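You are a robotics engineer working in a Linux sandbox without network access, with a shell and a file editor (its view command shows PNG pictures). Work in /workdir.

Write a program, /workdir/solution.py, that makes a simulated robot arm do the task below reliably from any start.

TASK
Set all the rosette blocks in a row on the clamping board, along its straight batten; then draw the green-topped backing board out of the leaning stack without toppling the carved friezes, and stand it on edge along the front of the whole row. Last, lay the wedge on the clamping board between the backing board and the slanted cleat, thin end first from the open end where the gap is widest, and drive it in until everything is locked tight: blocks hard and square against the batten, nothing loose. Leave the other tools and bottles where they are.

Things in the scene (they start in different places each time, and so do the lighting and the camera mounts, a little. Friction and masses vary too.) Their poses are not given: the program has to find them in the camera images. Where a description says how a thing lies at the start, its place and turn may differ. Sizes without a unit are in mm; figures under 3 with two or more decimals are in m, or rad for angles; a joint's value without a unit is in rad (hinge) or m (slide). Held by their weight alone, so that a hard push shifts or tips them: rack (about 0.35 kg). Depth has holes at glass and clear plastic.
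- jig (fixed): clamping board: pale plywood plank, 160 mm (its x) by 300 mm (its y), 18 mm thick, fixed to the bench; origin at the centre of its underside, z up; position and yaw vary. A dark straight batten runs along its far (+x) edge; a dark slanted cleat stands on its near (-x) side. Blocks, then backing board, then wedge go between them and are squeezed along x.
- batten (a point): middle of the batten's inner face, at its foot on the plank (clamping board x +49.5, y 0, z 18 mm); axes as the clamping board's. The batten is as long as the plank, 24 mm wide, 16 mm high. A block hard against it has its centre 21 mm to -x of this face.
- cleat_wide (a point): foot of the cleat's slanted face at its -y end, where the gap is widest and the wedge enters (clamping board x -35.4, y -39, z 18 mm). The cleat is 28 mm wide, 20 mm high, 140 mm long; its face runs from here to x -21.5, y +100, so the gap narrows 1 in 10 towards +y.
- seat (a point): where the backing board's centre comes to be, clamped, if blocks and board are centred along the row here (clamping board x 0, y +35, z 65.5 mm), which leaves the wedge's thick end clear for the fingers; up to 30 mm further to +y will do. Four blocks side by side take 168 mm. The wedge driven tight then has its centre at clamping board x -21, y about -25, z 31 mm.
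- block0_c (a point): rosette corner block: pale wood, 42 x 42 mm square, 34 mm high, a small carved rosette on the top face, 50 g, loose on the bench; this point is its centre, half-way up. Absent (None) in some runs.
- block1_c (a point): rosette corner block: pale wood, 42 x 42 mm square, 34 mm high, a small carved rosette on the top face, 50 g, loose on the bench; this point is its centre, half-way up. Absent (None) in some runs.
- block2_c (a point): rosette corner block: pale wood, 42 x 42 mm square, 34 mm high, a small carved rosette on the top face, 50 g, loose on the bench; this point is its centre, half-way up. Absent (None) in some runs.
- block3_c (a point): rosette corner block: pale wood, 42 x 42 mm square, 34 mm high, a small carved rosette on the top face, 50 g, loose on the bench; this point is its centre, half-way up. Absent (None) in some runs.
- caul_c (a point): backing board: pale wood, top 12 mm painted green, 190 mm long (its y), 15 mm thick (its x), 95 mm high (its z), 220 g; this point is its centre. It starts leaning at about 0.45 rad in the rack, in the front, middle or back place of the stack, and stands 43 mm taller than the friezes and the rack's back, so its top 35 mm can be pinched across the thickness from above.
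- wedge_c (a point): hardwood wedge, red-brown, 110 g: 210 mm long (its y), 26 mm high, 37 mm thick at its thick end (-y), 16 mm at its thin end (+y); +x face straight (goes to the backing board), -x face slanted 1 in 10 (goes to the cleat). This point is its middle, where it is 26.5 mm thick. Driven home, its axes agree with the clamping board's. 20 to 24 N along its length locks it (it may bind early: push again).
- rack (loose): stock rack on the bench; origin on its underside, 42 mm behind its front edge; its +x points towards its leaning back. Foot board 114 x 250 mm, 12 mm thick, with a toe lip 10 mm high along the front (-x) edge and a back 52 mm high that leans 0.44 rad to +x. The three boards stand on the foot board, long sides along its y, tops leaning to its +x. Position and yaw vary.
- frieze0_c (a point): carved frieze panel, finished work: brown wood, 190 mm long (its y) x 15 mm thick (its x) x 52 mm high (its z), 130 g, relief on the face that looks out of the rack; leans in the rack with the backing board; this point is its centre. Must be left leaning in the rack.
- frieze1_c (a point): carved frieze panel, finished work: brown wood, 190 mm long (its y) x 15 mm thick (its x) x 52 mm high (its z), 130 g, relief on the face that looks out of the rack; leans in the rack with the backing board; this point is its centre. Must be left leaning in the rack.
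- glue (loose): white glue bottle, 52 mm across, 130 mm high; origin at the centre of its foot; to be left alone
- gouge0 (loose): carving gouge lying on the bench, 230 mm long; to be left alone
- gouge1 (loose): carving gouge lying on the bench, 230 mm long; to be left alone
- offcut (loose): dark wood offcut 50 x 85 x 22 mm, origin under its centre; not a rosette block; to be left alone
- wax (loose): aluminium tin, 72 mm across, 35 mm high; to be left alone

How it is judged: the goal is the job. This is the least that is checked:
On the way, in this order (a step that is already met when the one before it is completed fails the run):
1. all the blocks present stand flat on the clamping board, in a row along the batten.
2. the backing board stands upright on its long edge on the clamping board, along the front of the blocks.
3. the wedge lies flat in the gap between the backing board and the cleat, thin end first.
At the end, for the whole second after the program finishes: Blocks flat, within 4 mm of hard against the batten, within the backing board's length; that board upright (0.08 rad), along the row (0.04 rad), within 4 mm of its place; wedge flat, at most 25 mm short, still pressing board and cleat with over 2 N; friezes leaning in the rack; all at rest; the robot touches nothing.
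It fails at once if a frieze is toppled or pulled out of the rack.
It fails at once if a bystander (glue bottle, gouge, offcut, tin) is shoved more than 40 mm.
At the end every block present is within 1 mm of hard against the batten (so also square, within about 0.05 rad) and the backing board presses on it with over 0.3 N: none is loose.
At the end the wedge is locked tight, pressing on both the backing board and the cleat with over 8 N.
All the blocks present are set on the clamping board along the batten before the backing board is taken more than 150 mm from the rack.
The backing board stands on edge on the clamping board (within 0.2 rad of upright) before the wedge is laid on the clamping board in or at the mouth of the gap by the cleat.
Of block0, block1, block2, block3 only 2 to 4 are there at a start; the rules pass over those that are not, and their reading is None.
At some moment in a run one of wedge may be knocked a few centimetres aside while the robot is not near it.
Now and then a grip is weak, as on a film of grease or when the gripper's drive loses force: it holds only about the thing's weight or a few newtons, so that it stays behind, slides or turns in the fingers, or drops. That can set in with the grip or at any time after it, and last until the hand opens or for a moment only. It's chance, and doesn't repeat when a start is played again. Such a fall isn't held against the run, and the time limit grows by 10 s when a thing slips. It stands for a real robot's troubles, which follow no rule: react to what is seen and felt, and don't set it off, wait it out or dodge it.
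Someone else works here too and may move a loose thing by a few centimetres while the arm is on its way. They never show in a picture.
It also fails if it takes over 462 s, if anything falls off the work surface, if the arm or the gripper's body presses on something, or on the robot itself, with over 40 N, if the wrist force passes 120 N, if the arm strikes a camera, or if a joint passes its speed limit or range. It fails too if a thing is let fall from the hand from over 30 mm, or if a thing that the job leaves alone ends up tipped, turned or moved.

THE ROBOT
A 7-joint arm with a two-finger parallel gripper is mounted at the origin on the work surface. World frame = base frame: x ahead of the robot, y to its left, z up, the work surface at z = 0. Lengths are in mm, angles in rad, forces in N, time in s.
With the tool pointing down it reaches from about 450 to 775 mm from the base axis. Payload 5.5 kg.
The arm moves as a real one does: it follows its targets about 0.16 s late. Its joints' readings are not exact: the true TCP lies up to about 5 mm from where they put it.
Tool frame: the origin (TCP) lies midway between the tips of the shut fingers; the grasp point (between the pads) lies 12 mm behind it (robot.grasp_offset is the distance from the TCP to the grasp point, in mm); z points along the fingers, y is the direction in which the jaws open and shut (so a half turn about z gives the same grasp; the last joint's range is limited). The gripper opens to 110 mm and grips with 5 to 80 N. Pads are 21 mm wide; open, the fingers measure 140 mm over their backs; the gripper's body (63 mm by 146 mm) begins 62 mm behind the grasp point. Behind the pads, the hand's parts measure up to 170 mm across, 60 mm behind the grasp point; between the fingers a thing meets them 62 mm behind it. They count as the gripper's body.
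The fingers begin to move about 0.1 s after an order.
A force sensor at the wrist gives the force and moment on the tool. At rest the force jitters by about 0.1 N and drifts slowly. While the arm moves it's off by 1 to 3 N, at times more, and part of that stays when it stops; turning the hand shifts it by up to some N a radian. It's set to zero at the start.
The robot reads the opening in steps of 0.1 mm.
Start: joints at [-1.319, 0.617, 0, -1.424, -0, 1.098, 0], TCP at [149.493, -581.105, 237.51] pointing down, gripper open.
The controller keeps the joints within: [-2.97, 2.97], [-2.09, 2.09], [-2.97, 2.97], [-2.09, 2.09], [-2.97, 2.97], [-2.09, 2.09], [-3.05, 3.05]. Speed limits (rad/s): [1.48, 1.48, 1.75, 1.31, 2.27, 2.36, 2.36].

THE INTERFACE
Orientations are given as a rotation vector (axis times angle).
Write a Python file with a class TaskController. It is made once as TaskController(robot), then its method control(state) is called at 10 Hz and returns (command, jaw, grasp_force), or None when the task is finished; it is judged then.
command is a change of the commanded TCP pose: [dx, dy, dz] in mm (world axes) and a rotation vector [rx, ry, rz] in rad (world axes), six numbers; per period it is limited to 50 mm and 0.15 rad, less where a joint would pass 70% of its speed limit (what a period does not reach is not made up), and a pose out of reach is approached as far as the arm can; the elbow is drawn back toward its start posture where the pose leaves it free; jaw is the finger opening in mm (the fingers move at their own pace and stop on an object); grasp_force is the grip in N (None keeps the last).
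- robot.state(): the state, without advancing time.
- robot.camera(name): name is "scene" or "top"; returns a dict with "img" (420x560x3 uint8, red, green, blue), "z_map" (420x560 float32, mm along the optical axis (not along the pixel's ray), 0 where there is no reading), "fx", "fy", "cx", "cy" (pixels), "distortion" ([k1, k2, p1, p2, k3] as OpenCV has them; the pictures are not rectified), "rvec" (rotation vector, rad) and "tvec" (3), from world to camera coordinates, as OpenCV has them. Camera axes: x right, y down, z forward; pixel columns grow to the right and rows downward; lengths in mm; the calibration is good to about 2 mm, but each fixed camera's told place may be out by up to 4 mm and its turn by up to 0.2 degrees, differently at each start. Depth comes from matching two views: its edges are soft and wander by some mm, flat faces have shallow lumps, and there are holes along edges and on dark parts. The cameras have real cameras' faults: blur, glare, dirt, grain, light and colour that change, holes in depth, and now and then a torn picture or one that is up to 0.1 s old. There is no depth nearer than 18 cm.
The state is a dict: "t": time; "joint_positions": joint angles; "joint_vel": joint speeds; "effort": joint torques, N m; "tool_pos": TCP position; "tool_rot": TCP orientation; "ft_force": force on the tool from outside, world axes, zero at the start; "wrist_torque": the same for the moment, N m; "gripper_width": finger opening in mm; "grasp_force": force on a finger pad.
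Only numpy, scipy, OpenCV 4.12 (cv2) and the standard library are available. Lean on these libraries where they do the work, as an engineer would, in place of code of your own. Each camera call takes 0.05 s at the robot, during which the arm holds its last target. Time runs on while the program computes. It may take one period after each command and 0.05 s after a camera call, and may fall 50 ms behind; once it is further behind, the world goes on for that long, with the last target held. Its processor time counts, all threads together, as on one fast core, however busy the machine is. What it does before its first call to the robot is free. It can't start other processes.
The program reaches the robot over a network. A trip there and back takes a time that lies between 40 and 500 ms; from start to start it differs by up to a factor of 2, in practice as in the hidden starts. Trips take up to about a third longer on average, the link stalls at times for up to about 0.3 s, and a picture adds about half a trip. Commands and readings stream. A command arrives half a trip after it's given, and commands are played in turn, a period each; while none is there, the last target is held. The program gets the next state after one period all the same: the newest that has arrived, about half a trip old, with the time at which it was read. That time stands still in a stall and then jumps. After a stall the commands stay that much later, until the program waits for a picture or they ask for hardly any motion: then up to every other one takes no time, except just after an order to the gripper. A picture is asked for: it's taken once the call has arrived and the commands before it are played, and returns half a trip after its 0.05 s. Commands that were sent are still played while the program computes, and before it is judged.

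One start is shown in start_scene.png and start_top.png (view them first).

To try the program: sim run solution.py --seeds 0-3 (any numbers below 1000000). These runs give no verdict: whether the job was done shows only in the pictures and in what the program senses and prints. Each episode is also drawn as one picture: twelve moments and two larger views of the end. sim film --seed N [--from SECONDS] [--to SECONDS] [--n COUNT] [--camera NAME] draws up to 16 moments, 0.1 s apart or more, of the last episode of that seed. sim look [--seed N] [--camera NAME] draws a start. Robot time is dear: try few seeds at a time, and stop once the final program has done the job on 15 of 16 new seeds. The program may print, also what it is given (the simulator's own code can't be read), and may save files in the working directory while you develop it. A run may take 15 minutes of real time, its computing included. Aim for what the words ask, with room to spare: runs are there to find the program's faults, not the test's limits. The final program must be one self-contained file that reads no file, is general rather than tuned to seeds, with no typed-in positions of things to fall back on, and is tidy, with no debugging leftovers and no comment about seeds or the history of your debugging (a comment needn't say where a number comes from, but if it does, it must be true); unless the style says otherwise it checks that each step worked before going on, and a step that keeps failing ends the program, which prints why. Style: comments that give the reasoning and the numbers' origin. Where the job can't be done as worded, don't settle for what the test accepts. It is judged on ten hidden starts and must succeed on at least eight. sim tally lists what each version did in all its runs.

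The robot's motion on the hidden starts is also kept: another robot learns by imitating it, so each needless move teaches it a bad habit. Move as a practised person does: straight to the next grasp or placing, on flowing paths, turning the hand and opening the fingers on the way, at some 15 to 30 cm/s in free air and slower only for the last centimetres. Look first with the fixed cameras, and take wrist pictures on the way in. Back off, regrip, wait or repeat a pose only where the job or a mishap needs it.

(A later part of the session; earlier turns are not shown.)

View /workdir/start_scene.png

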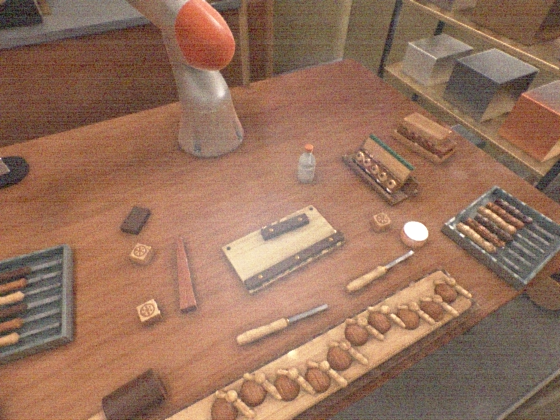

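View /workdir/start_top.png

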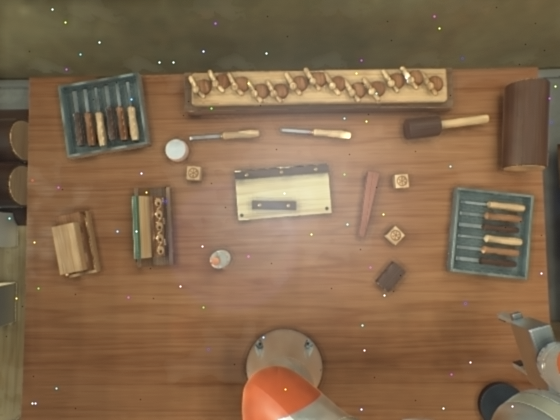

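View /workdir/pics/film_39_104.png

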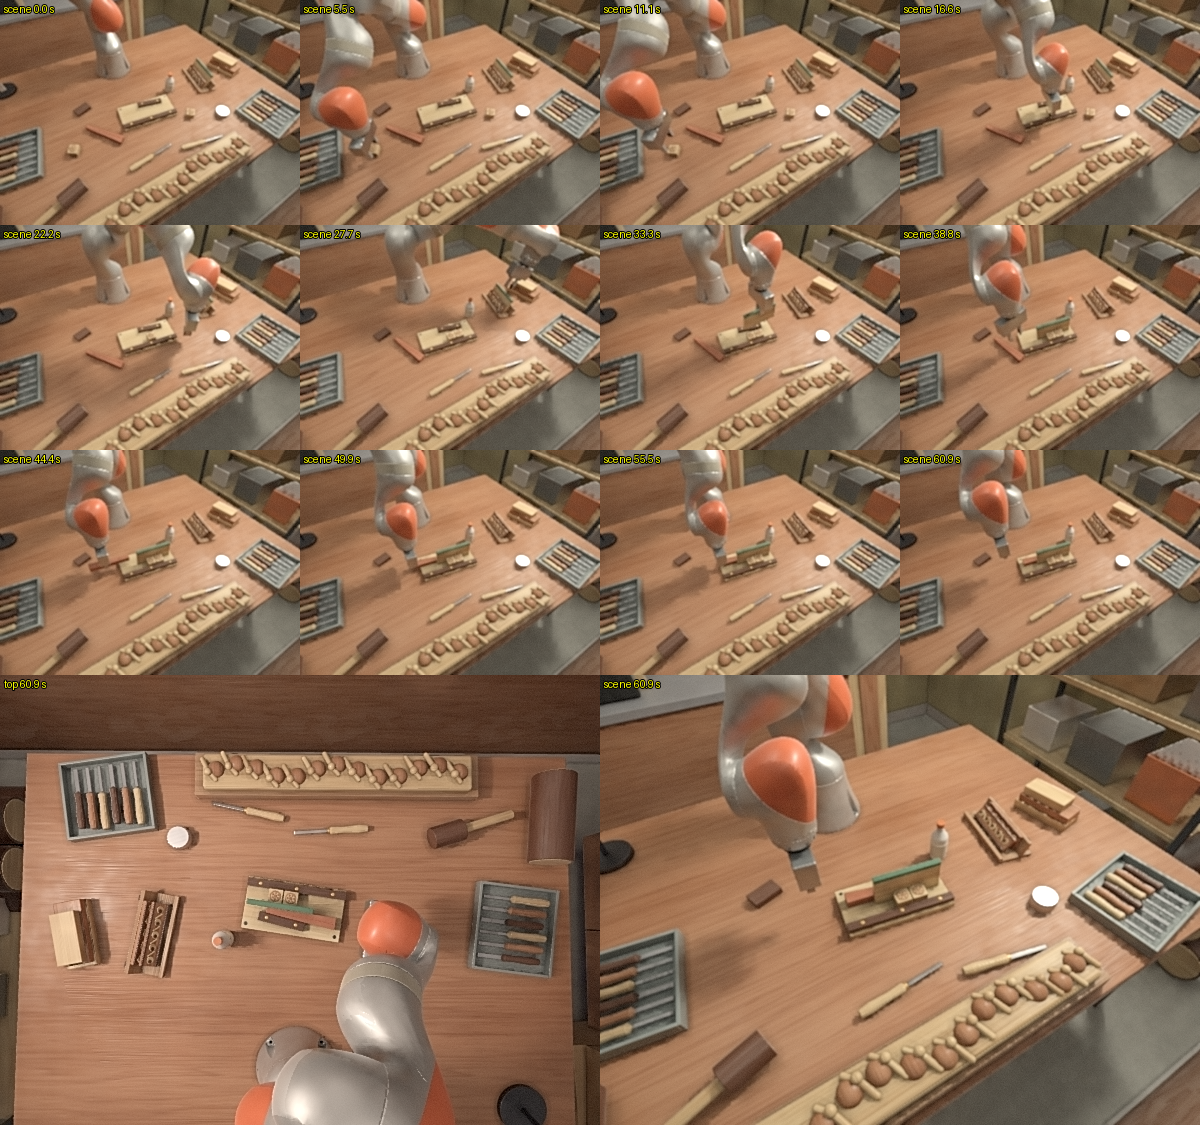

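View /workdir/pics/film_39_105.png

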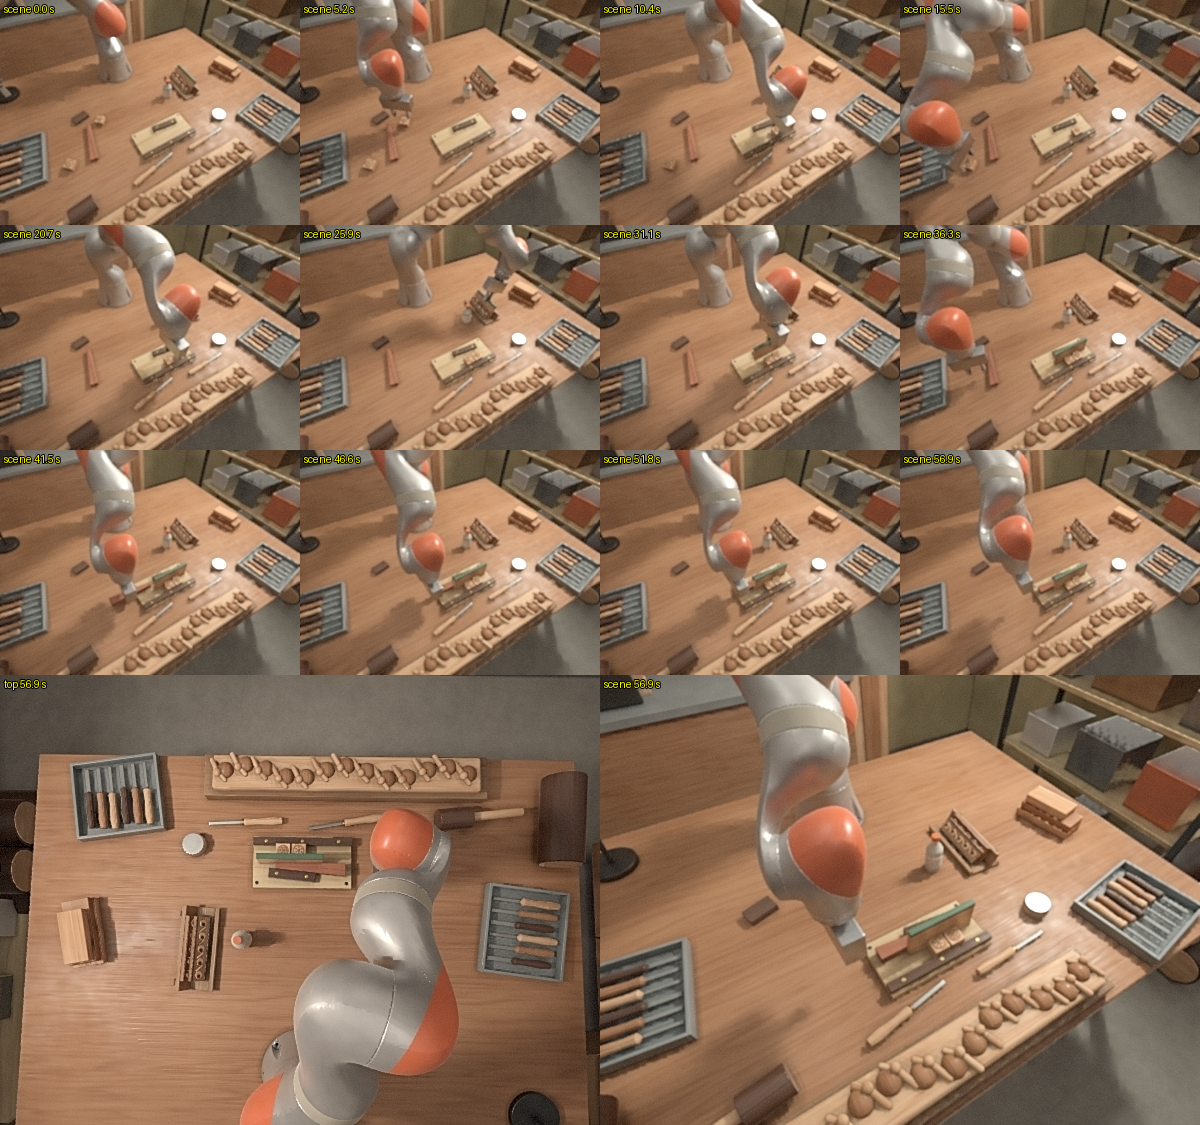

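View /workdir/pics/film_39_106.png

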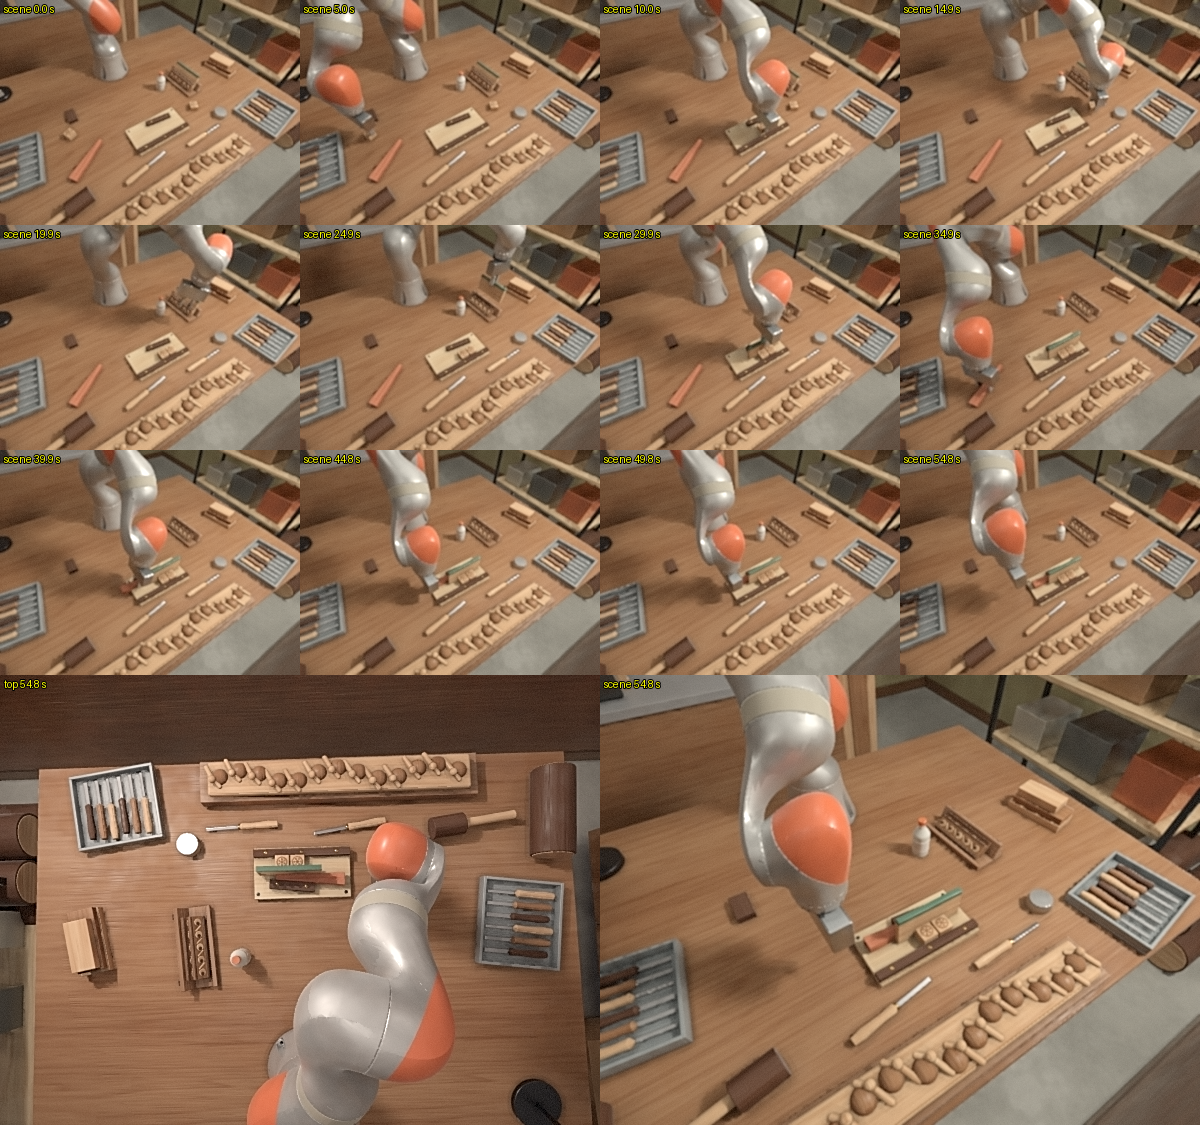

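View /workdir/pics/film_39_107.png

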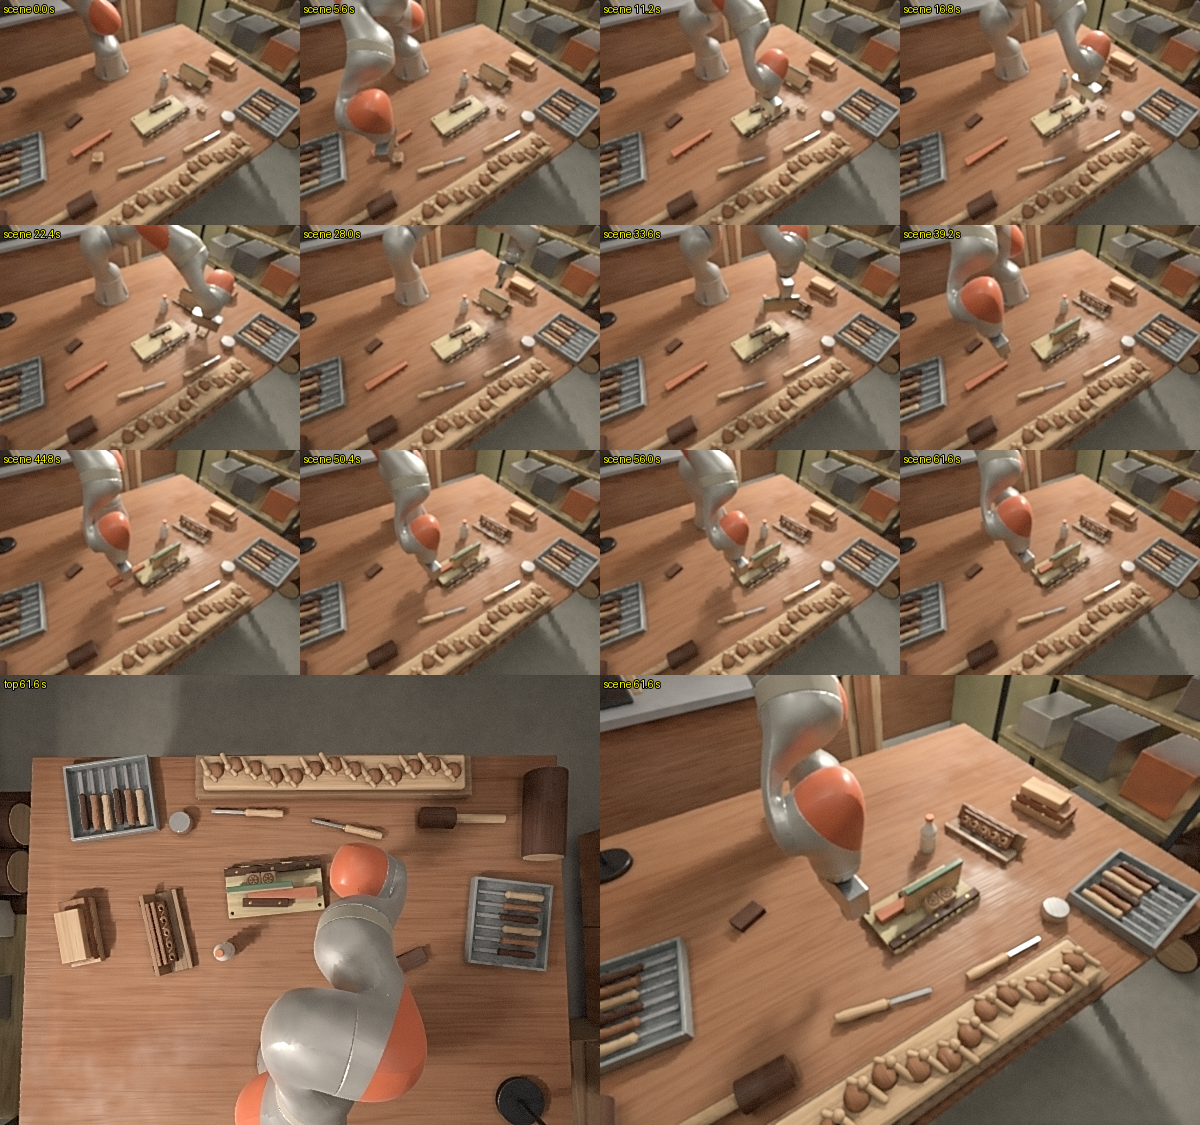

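```bash
cd /workdir && cat dev/probe.py; sim tally | tail -3
```

```text

_run=Job.run
def _r(self):
    yield from _run(self)
    if not self.done: return
    arm,b=self.arm,self.bench; row=b.row(); yield from arm.hold(20)
    for y,sg in ((row[0],1),(row[-1],-1)):
        P=lambda d,z=38: b.jig*Pose((43,y-sg*(21+15.25-d),z),rot(np.pi)@DOWN)
        yield from arm.move((arm.pose.moved([0,0,150-arm.pose.p[2]]),FAST,20),(P(-5,150),FAST,20),(P(-5),NEAR,0)); yield from arm.hold(12); f0=arm.force; F=[]
        yield from arm.move((P(-1.5),20,0))
        for i in range(34):
            if i<20: arm.target=arm.target+np.r_[b.jig.R[:,1]*sg*.2,0,0,0]
            yield; F.append((f0-arm.force)@b.jig.R[:,1]*sg)
        print('probe',np.array(F[8::2]).round(1))
        yield from arm.move((P(-6),30,0))
Job.run=_r
version 12, dev/run2.py: 1 runs, on seeds 5; peak wrist force 41 N, highest fall 4 mm, largest shift of a thing to be left alone 0 mm
version 13, dev/run2.py: 1 runs, on seeds 5; peak wrist force 34 N, highest fall 50 mm, largest shift of a thing to be left alone 0 mm
version 14, solution.py as it stands: 8 runs, on seeds 100-107; peak wrist force 39 N, highest fall 0 mm, largest shift of a thing to be left alone 0 mm
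```

```bash
cd /workdir && cat solution.py dev/probe.py > dev/run2.py && sim run dev/run2.py --seeds 105-106
```

```text
seed 105: ran (81.73 s, 1.37 s of it while the program computed)
  peaks (forces smoothed over 0.04 s; joint_speed as a share of its limit): {'wrist_N': 32.68, 'joint_speed': 0.48}; upsets: ['block0 was moved 29 mm at 2.7 s', 'wedge knocked at 61.2 s']
  printed:
    6.9 s, set block: the load slipped out of the fingers
    2 blocks are clamped; the wedge is 0.9 mm from its nominal place.
    probe [ 0.1 -0.1  2.4  5.2  7.8 12.1 13.8 15.9 16.8 17.7 17.6 17.7 17.7]
    probe [ 0.   0.3  1.8  4.7  6.3  9.9 11.5 12.9 13.6 13.6 13.9 14.  14.2]
seed 106: ran (79.99 s, 1.23 s of it while the program computed)
  peaks (forces smoothed over 0.04 s; joint_speed as a share of its limit): {'wrist_N': 34.43, 'joint_speed': 0.5}; upsets: ['wedge knocked at 59.3 s']
  printed:
    36.2 s, lay wedge: the load slipped out of the fingers
    2 blocks are clamped; the wedge is 0.6 mm from its nominal place.
    probe [-0.  -0.2  0.   2.5  4.8  9.3 12.4 13.6 16.2 17.7 18.2 18.2 18.4]
    probe [ 4.5  7.7  9.9 12.4 14.1 14.8 15.4 15.2 15.6 15.8 16.1 16.1 16.1]
seed 105 drawn, picture: /workdir/pics/film_41_105.png
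seed 106 drawn, picture: /workdir/pics/film_41_106.png
2 run
```

```bash
cd /workdir && sim run solution.py --seeds 108-111
```

```text
seed 108: ran (43.75 s, 1.52 s of it while the program computed)
  peaks (forces smoothed over 0.04 s; joint_speed as a share of its limit): {'wrist_N': 15.79, 'joint_speed': 0.37}; upsets: ['block0 was moved 27 mm at 2.5 s', 'wedge knocked at 33.6 s']
  printed:
    35.0 s, take block: there is no grasp within reach that has room for the hand
    36.6 s, take block: there is no grasp within reach that has room for the hand
    38.6 s, take block: there is no grasp within reach that has room for the hand
    40.3 s, take block: there is no grasp within reach that has room for the hand
    Giving up: the step 'take block' keeps failing.
seed 109: ran (56.6 s, 0.93 s of it while the program computed)
  peaks (forces smoothed over 0.04 s; joint_speed as a share of its limit): {'wrist_N': 36.82, 'joint_speed': 0.54}
  printed:
    2 blocks are clamped; the wedge is 0.4 mm from its nominal place.
seed 110: ran (69.62 s, 1.48 s of it while the program computed)
  peaks (forces smoothed over 0.04 s; joint_speed as a share of its limit): {'wrist_N': 35.73, 'joint_speed': 0.51}; upsets: ['wedge knocked at 35.5 s']
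  printed:
    4 blocks are clamped; the wedge is 0.6 mm from its nominal place.
seed 111: ran (61.78 s, 1.46 s of it while the program computed)
  peaks (forces smoothed over 0.04 s; joint_speed as a share of its limit): {'wrist_N': 34.14, 'joint_speed': 0.49}; upsets: ['wedge knocked at 21.2 s']
  printed:
    3 blocks are clamped; the wedge is 0.8 mm from its nominal place.
seed 108 drawn, picture: /workdir/pics/film_45_108.png
seed 109 drawn, picture: /workdir/pics/film_45_109.png
seed 110 drawn, picture: /workdir/pics/film_45_110.png
seed 111 drawn, picture: /workdir/pics/film_45_111.png
4 run
```

View /workdir/pics/film_45_108.png

View /workdir/pics/film_45_109.png

View /workdir/pics/film_45_110.png

View /workdir/pics/film_45_111.png

```bash
cd /workdir && cat dev/tail.py dev/t4.py dev/show.py; cat dev/grab.py; ls exp
```

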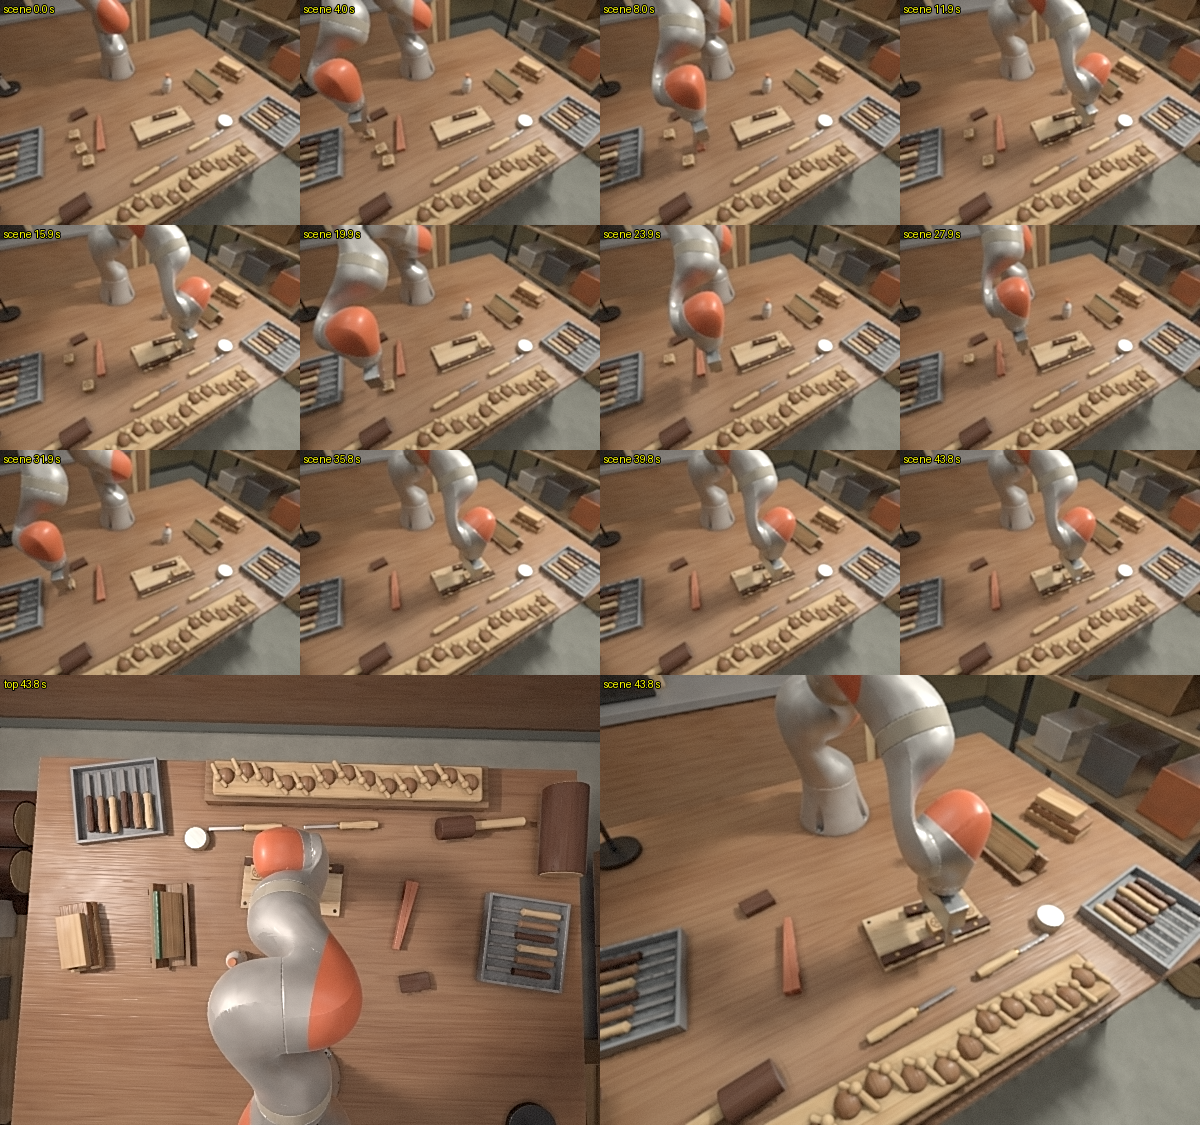

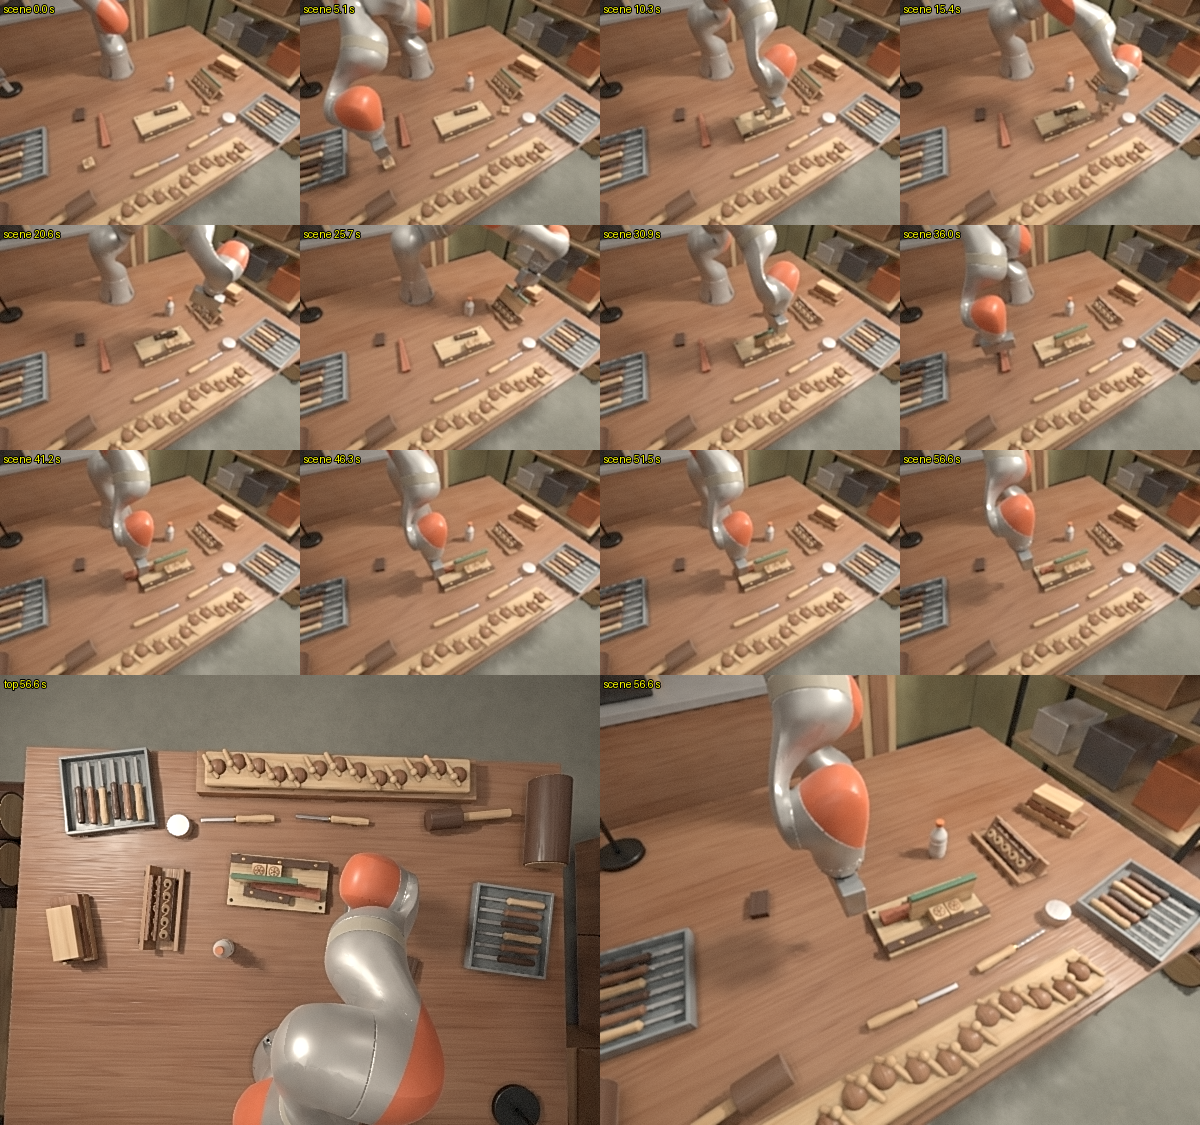

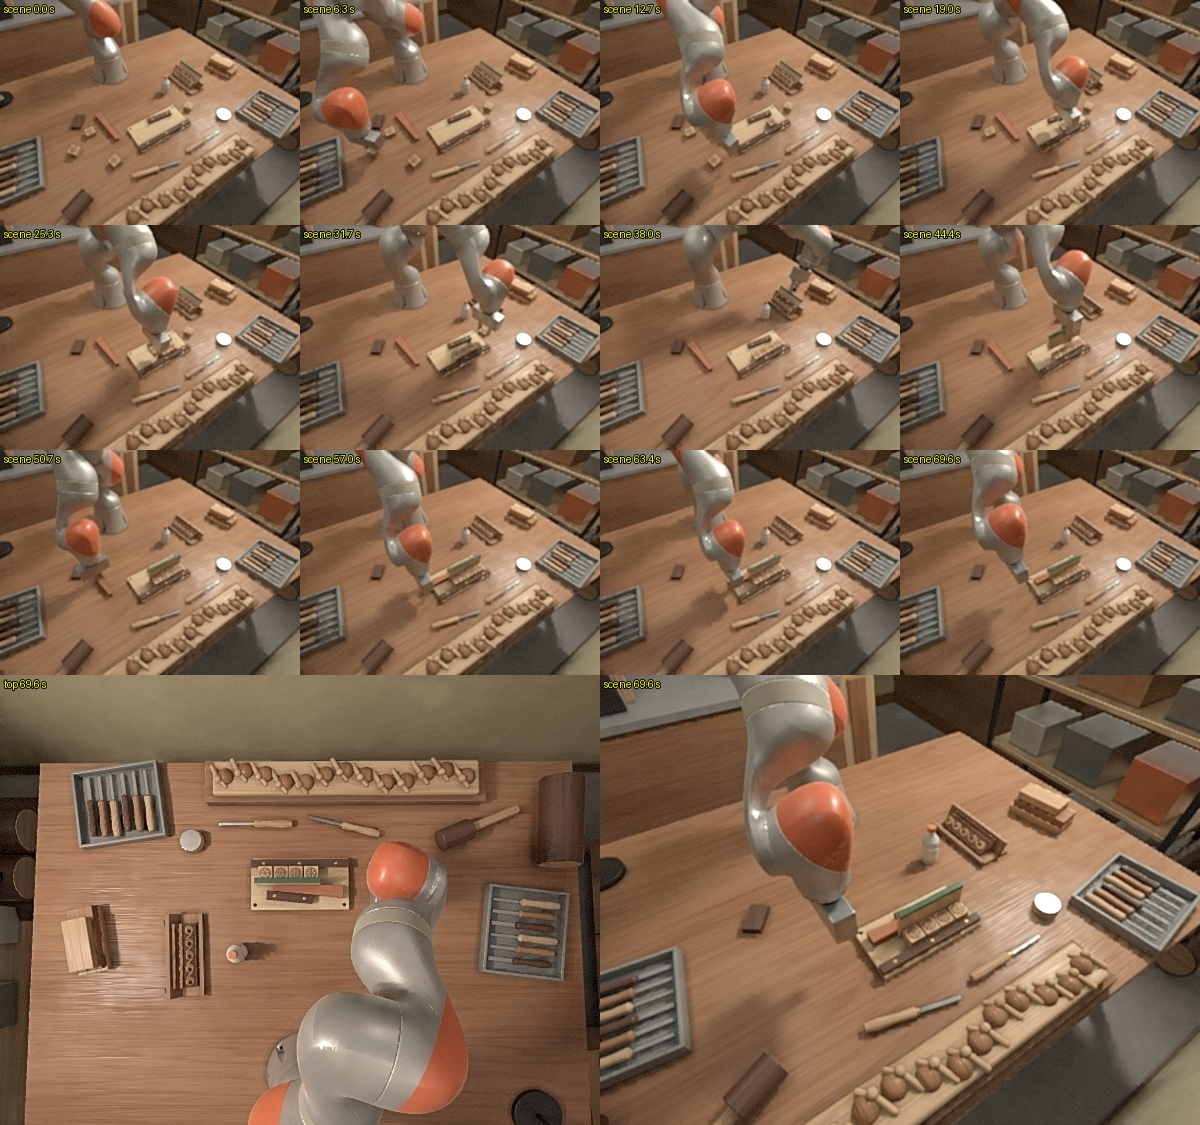

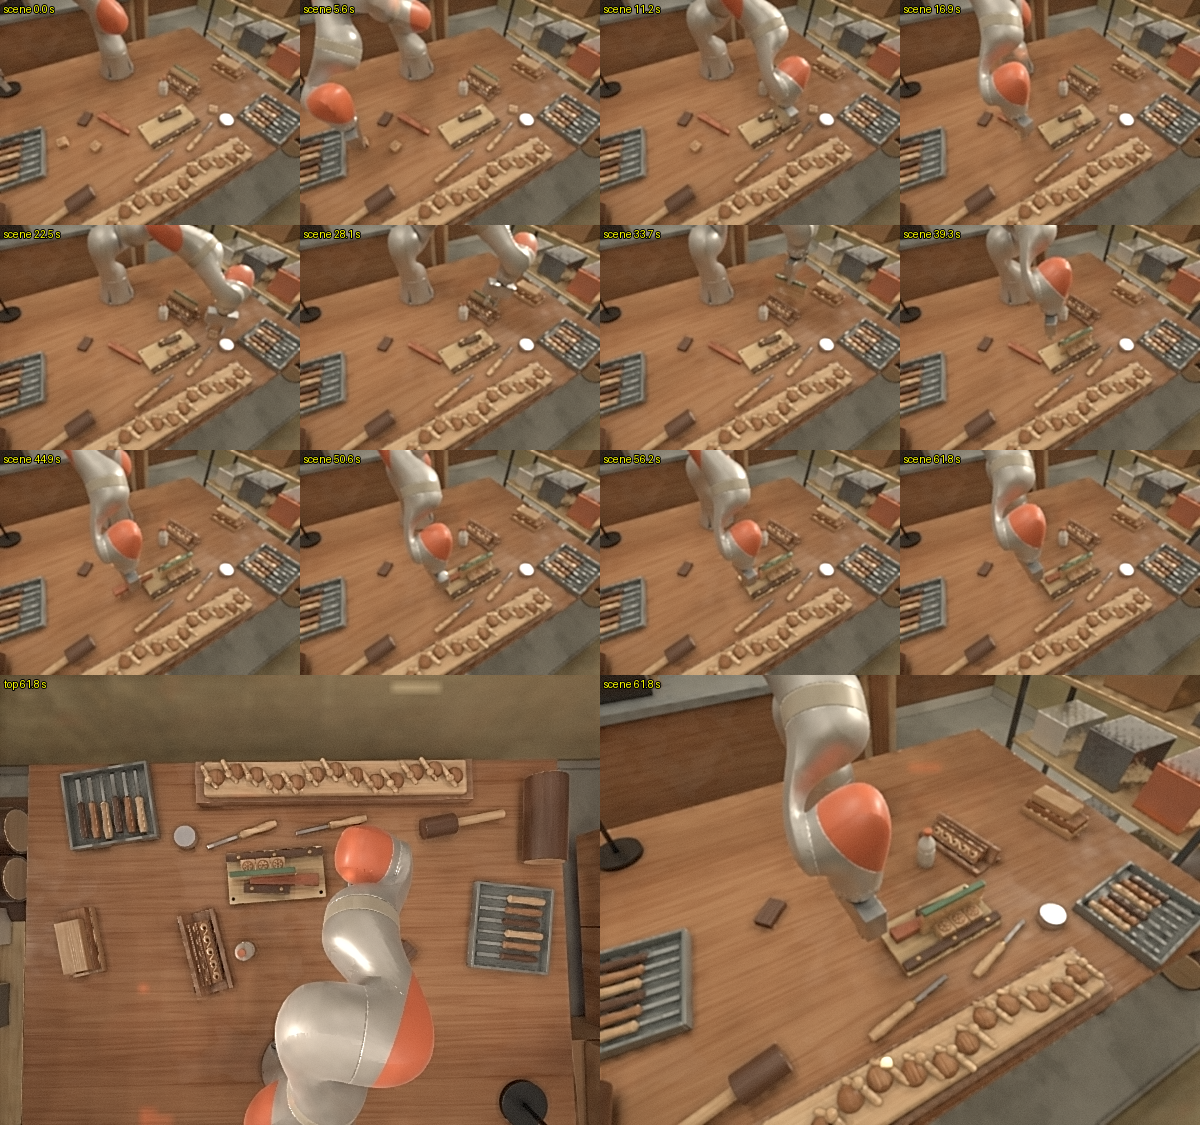

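```text


import pickle, time, traceback, sys
np.set_printoptions(precision=2,suppress=True,linewidth=200)
_TC=TaskController; _LOG=[]; _PICS=[]; _J=[]
class _R:
    def __init__(s,r): s.r=r
    def state(s): return s.r.state()
    def camera(s,n):
        c=s.r.camera(n); _PICS.append((n,c,s.r.state())); return c
_look=Job.look
def _l(self):
    yield from _look(self)
    b=self.bench; f=lambda P: None if P is None else np.r_[b.local(P).p,b.local(P).yaw]
    print('%.1f look#%d'%(self.arm.state['t'],len(_PICS)-1),'off',self.arm.sightings[-1][1] if self.arm.sightings else None,'row',' '.join('%.0f/%.0f/%.2f'%(*b.local(x).p[:2],wrap(b.local(x).yaw,np.pi/2)) for x in b.blocks if b.seated(x)),'loose',len(b.loose()),'board',f(b.board) if b.board_stands() else b.board is not None,'wedge',b.wedge_short() or b.wedge is not None)
Job.look=_l
_ns=Job.next_step
def _n(self):
    s=_ns(self); _J[:]=[self,s.__name__]; return s
Job.next_step=_n
_cl=Job.load_as_seen
def _c(self,free):
    r=yield from _cl(self,free); d=self.load.in_tool.inv()*r
    print('   in hand',d.p,Rotation.from_matrix(d.R).as_rotvec()); return r
Job.load_as_seen=_c
class TaskController(_TC):
    def __init__(s,r): super().__init__(_R(r))
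    def control(s,st):
        t0=time.process_time()
        try: out=super().control(st)
        except Exception: print(traceback.format_exc()); out=None
        _LOG.append((_J[1] if _J else '',dict(st),s.arm.target.copy(),s.arm.jaw,s.arm.grip,time.process_time()-t0))
        if out is None or len(_LOG)%300==0:
            j=_J[0].bench.jig if _J else Pose()
            fn='/workdir/exp/r_%d_%d.pkl'%(j.p[0],j.p[1])
            if out is None:
                a=[(l[1]['t'],l[1]['grasp_force'],l[4],l[1]['gripper_width'],l[3],l[0]) for l in _LOG]
                print('weak',[(round(x[0],1),x[5],round(x[1])) for i,x in enumerate(a) if i>14 and all(y[4]==0 and y[2]==x[2] for y in a[i-14:i+1]) and x[3]>5 and x[1]<.7*x[2]][:6])
                for nm in ('drive_wedge','take_block','set_block','draw_board','stand_board','take_wedge','lay_wedge'):
                    F=np.array([l[1]['ft_force'] for l in _LOG]); I=[i for i,l in enumerate(_LOG) if l[0]==nm and i>5]
                    if I: print(nm,np.abs(F[I]-F[np.array(I)-5]).max(0).round(),end=' ')
            if out is None: pickle.dump((_LOG,_PICS,j.p,j.R),open(fn,'wb')); print(fn)
        return out
import sys,time; sys.path[:0]=['/workdir','/workdir/dev']
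from common import load
from solution import *
np.set_printoptions(precision=2,suppress=True,linewidth=200)
st={'t':0,'tool_pos':np.array([149.5,-581.1,237.5]),'tool_rot':np.array([1.92415,2.48178,-.0015]),'gripper_width':110,'ft_force':np.zeros(3),'joint_vel':np.zeros(7)}
class R:
    def camera(s,n): s.n+=1; return s.c
for k in range(12):
  for i in (1,3,5):
    r=R(); r.n=0; r.c=load(k)[i][1]; j=Job(r,Arm(st)); t0=time.process_time(); ok=j.survey(); b=j.bench
    f=lambda P: None if P is None else np.r_[P.p[:2],P.yaw]
    print(k,ok,r.n,round(time.process_time()-t0,2),len(b.blocks),f(b.jig),f(b.board),f(b.wedge))
  t0=time.process_time(); g=j.take_block(); next(g); print('   plan',time.process_time()-t0)
import sys,pickle,numpy as np,cv2
log,pics,jp,jR=pickle.load(open(sys.argv[1],'rb'))
idx=[int(a) for a in sys.argv[2].split(',')]
x0,x1,y0,y1=[int(a) for a in sys.argv[3].split(',')] if len(sys.argv)>3 else (110,460,90,340)
n=min(len(idx),3 if len(idx)>4 else 2); S=1900/n/(x1-x0)
ims=[cv2.resize(pics[i][1]['img'][y0:y1,x0:x1,::-1],None,fx=S,fy=S,interpolation=cv2.INTER_CUBIC) for i in idx]
while len(ims)%n: ims.append(ims[0]*0)
cv2.imwrite('/workdir/pics/a.png',np.vstack([np.hstack(ims[i:i+n]) for i in range(0,len(ims),n)]))
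import numpy as np, pickle, time, os
class TaskController:
    def __init__(s, robot):
        s.r=robot
    def control(s, st):
        out=[]
        for i in range(3):
            for n in ('top','scene'):
                c=s.r.camera(n); out.append((n,c,s.r.state()['t']))
        k=len(os.listdir('/workdir/data'))
        pickle.dump(out,open('/workdir/data/g%d_%d.pkl'%(k,int(time.time()*1000)%100000),'wb'))
        return None
dropA.pk
dropB.pk
e1_158456.pkl
r_500_120.pkl
r_510_101.pkl
r_527_-57.pkl
r_530_-32.pkl
r_555_62.pkl
r_556_3.pkl
r_590_101.pkl
r_612_-64.pkl
```

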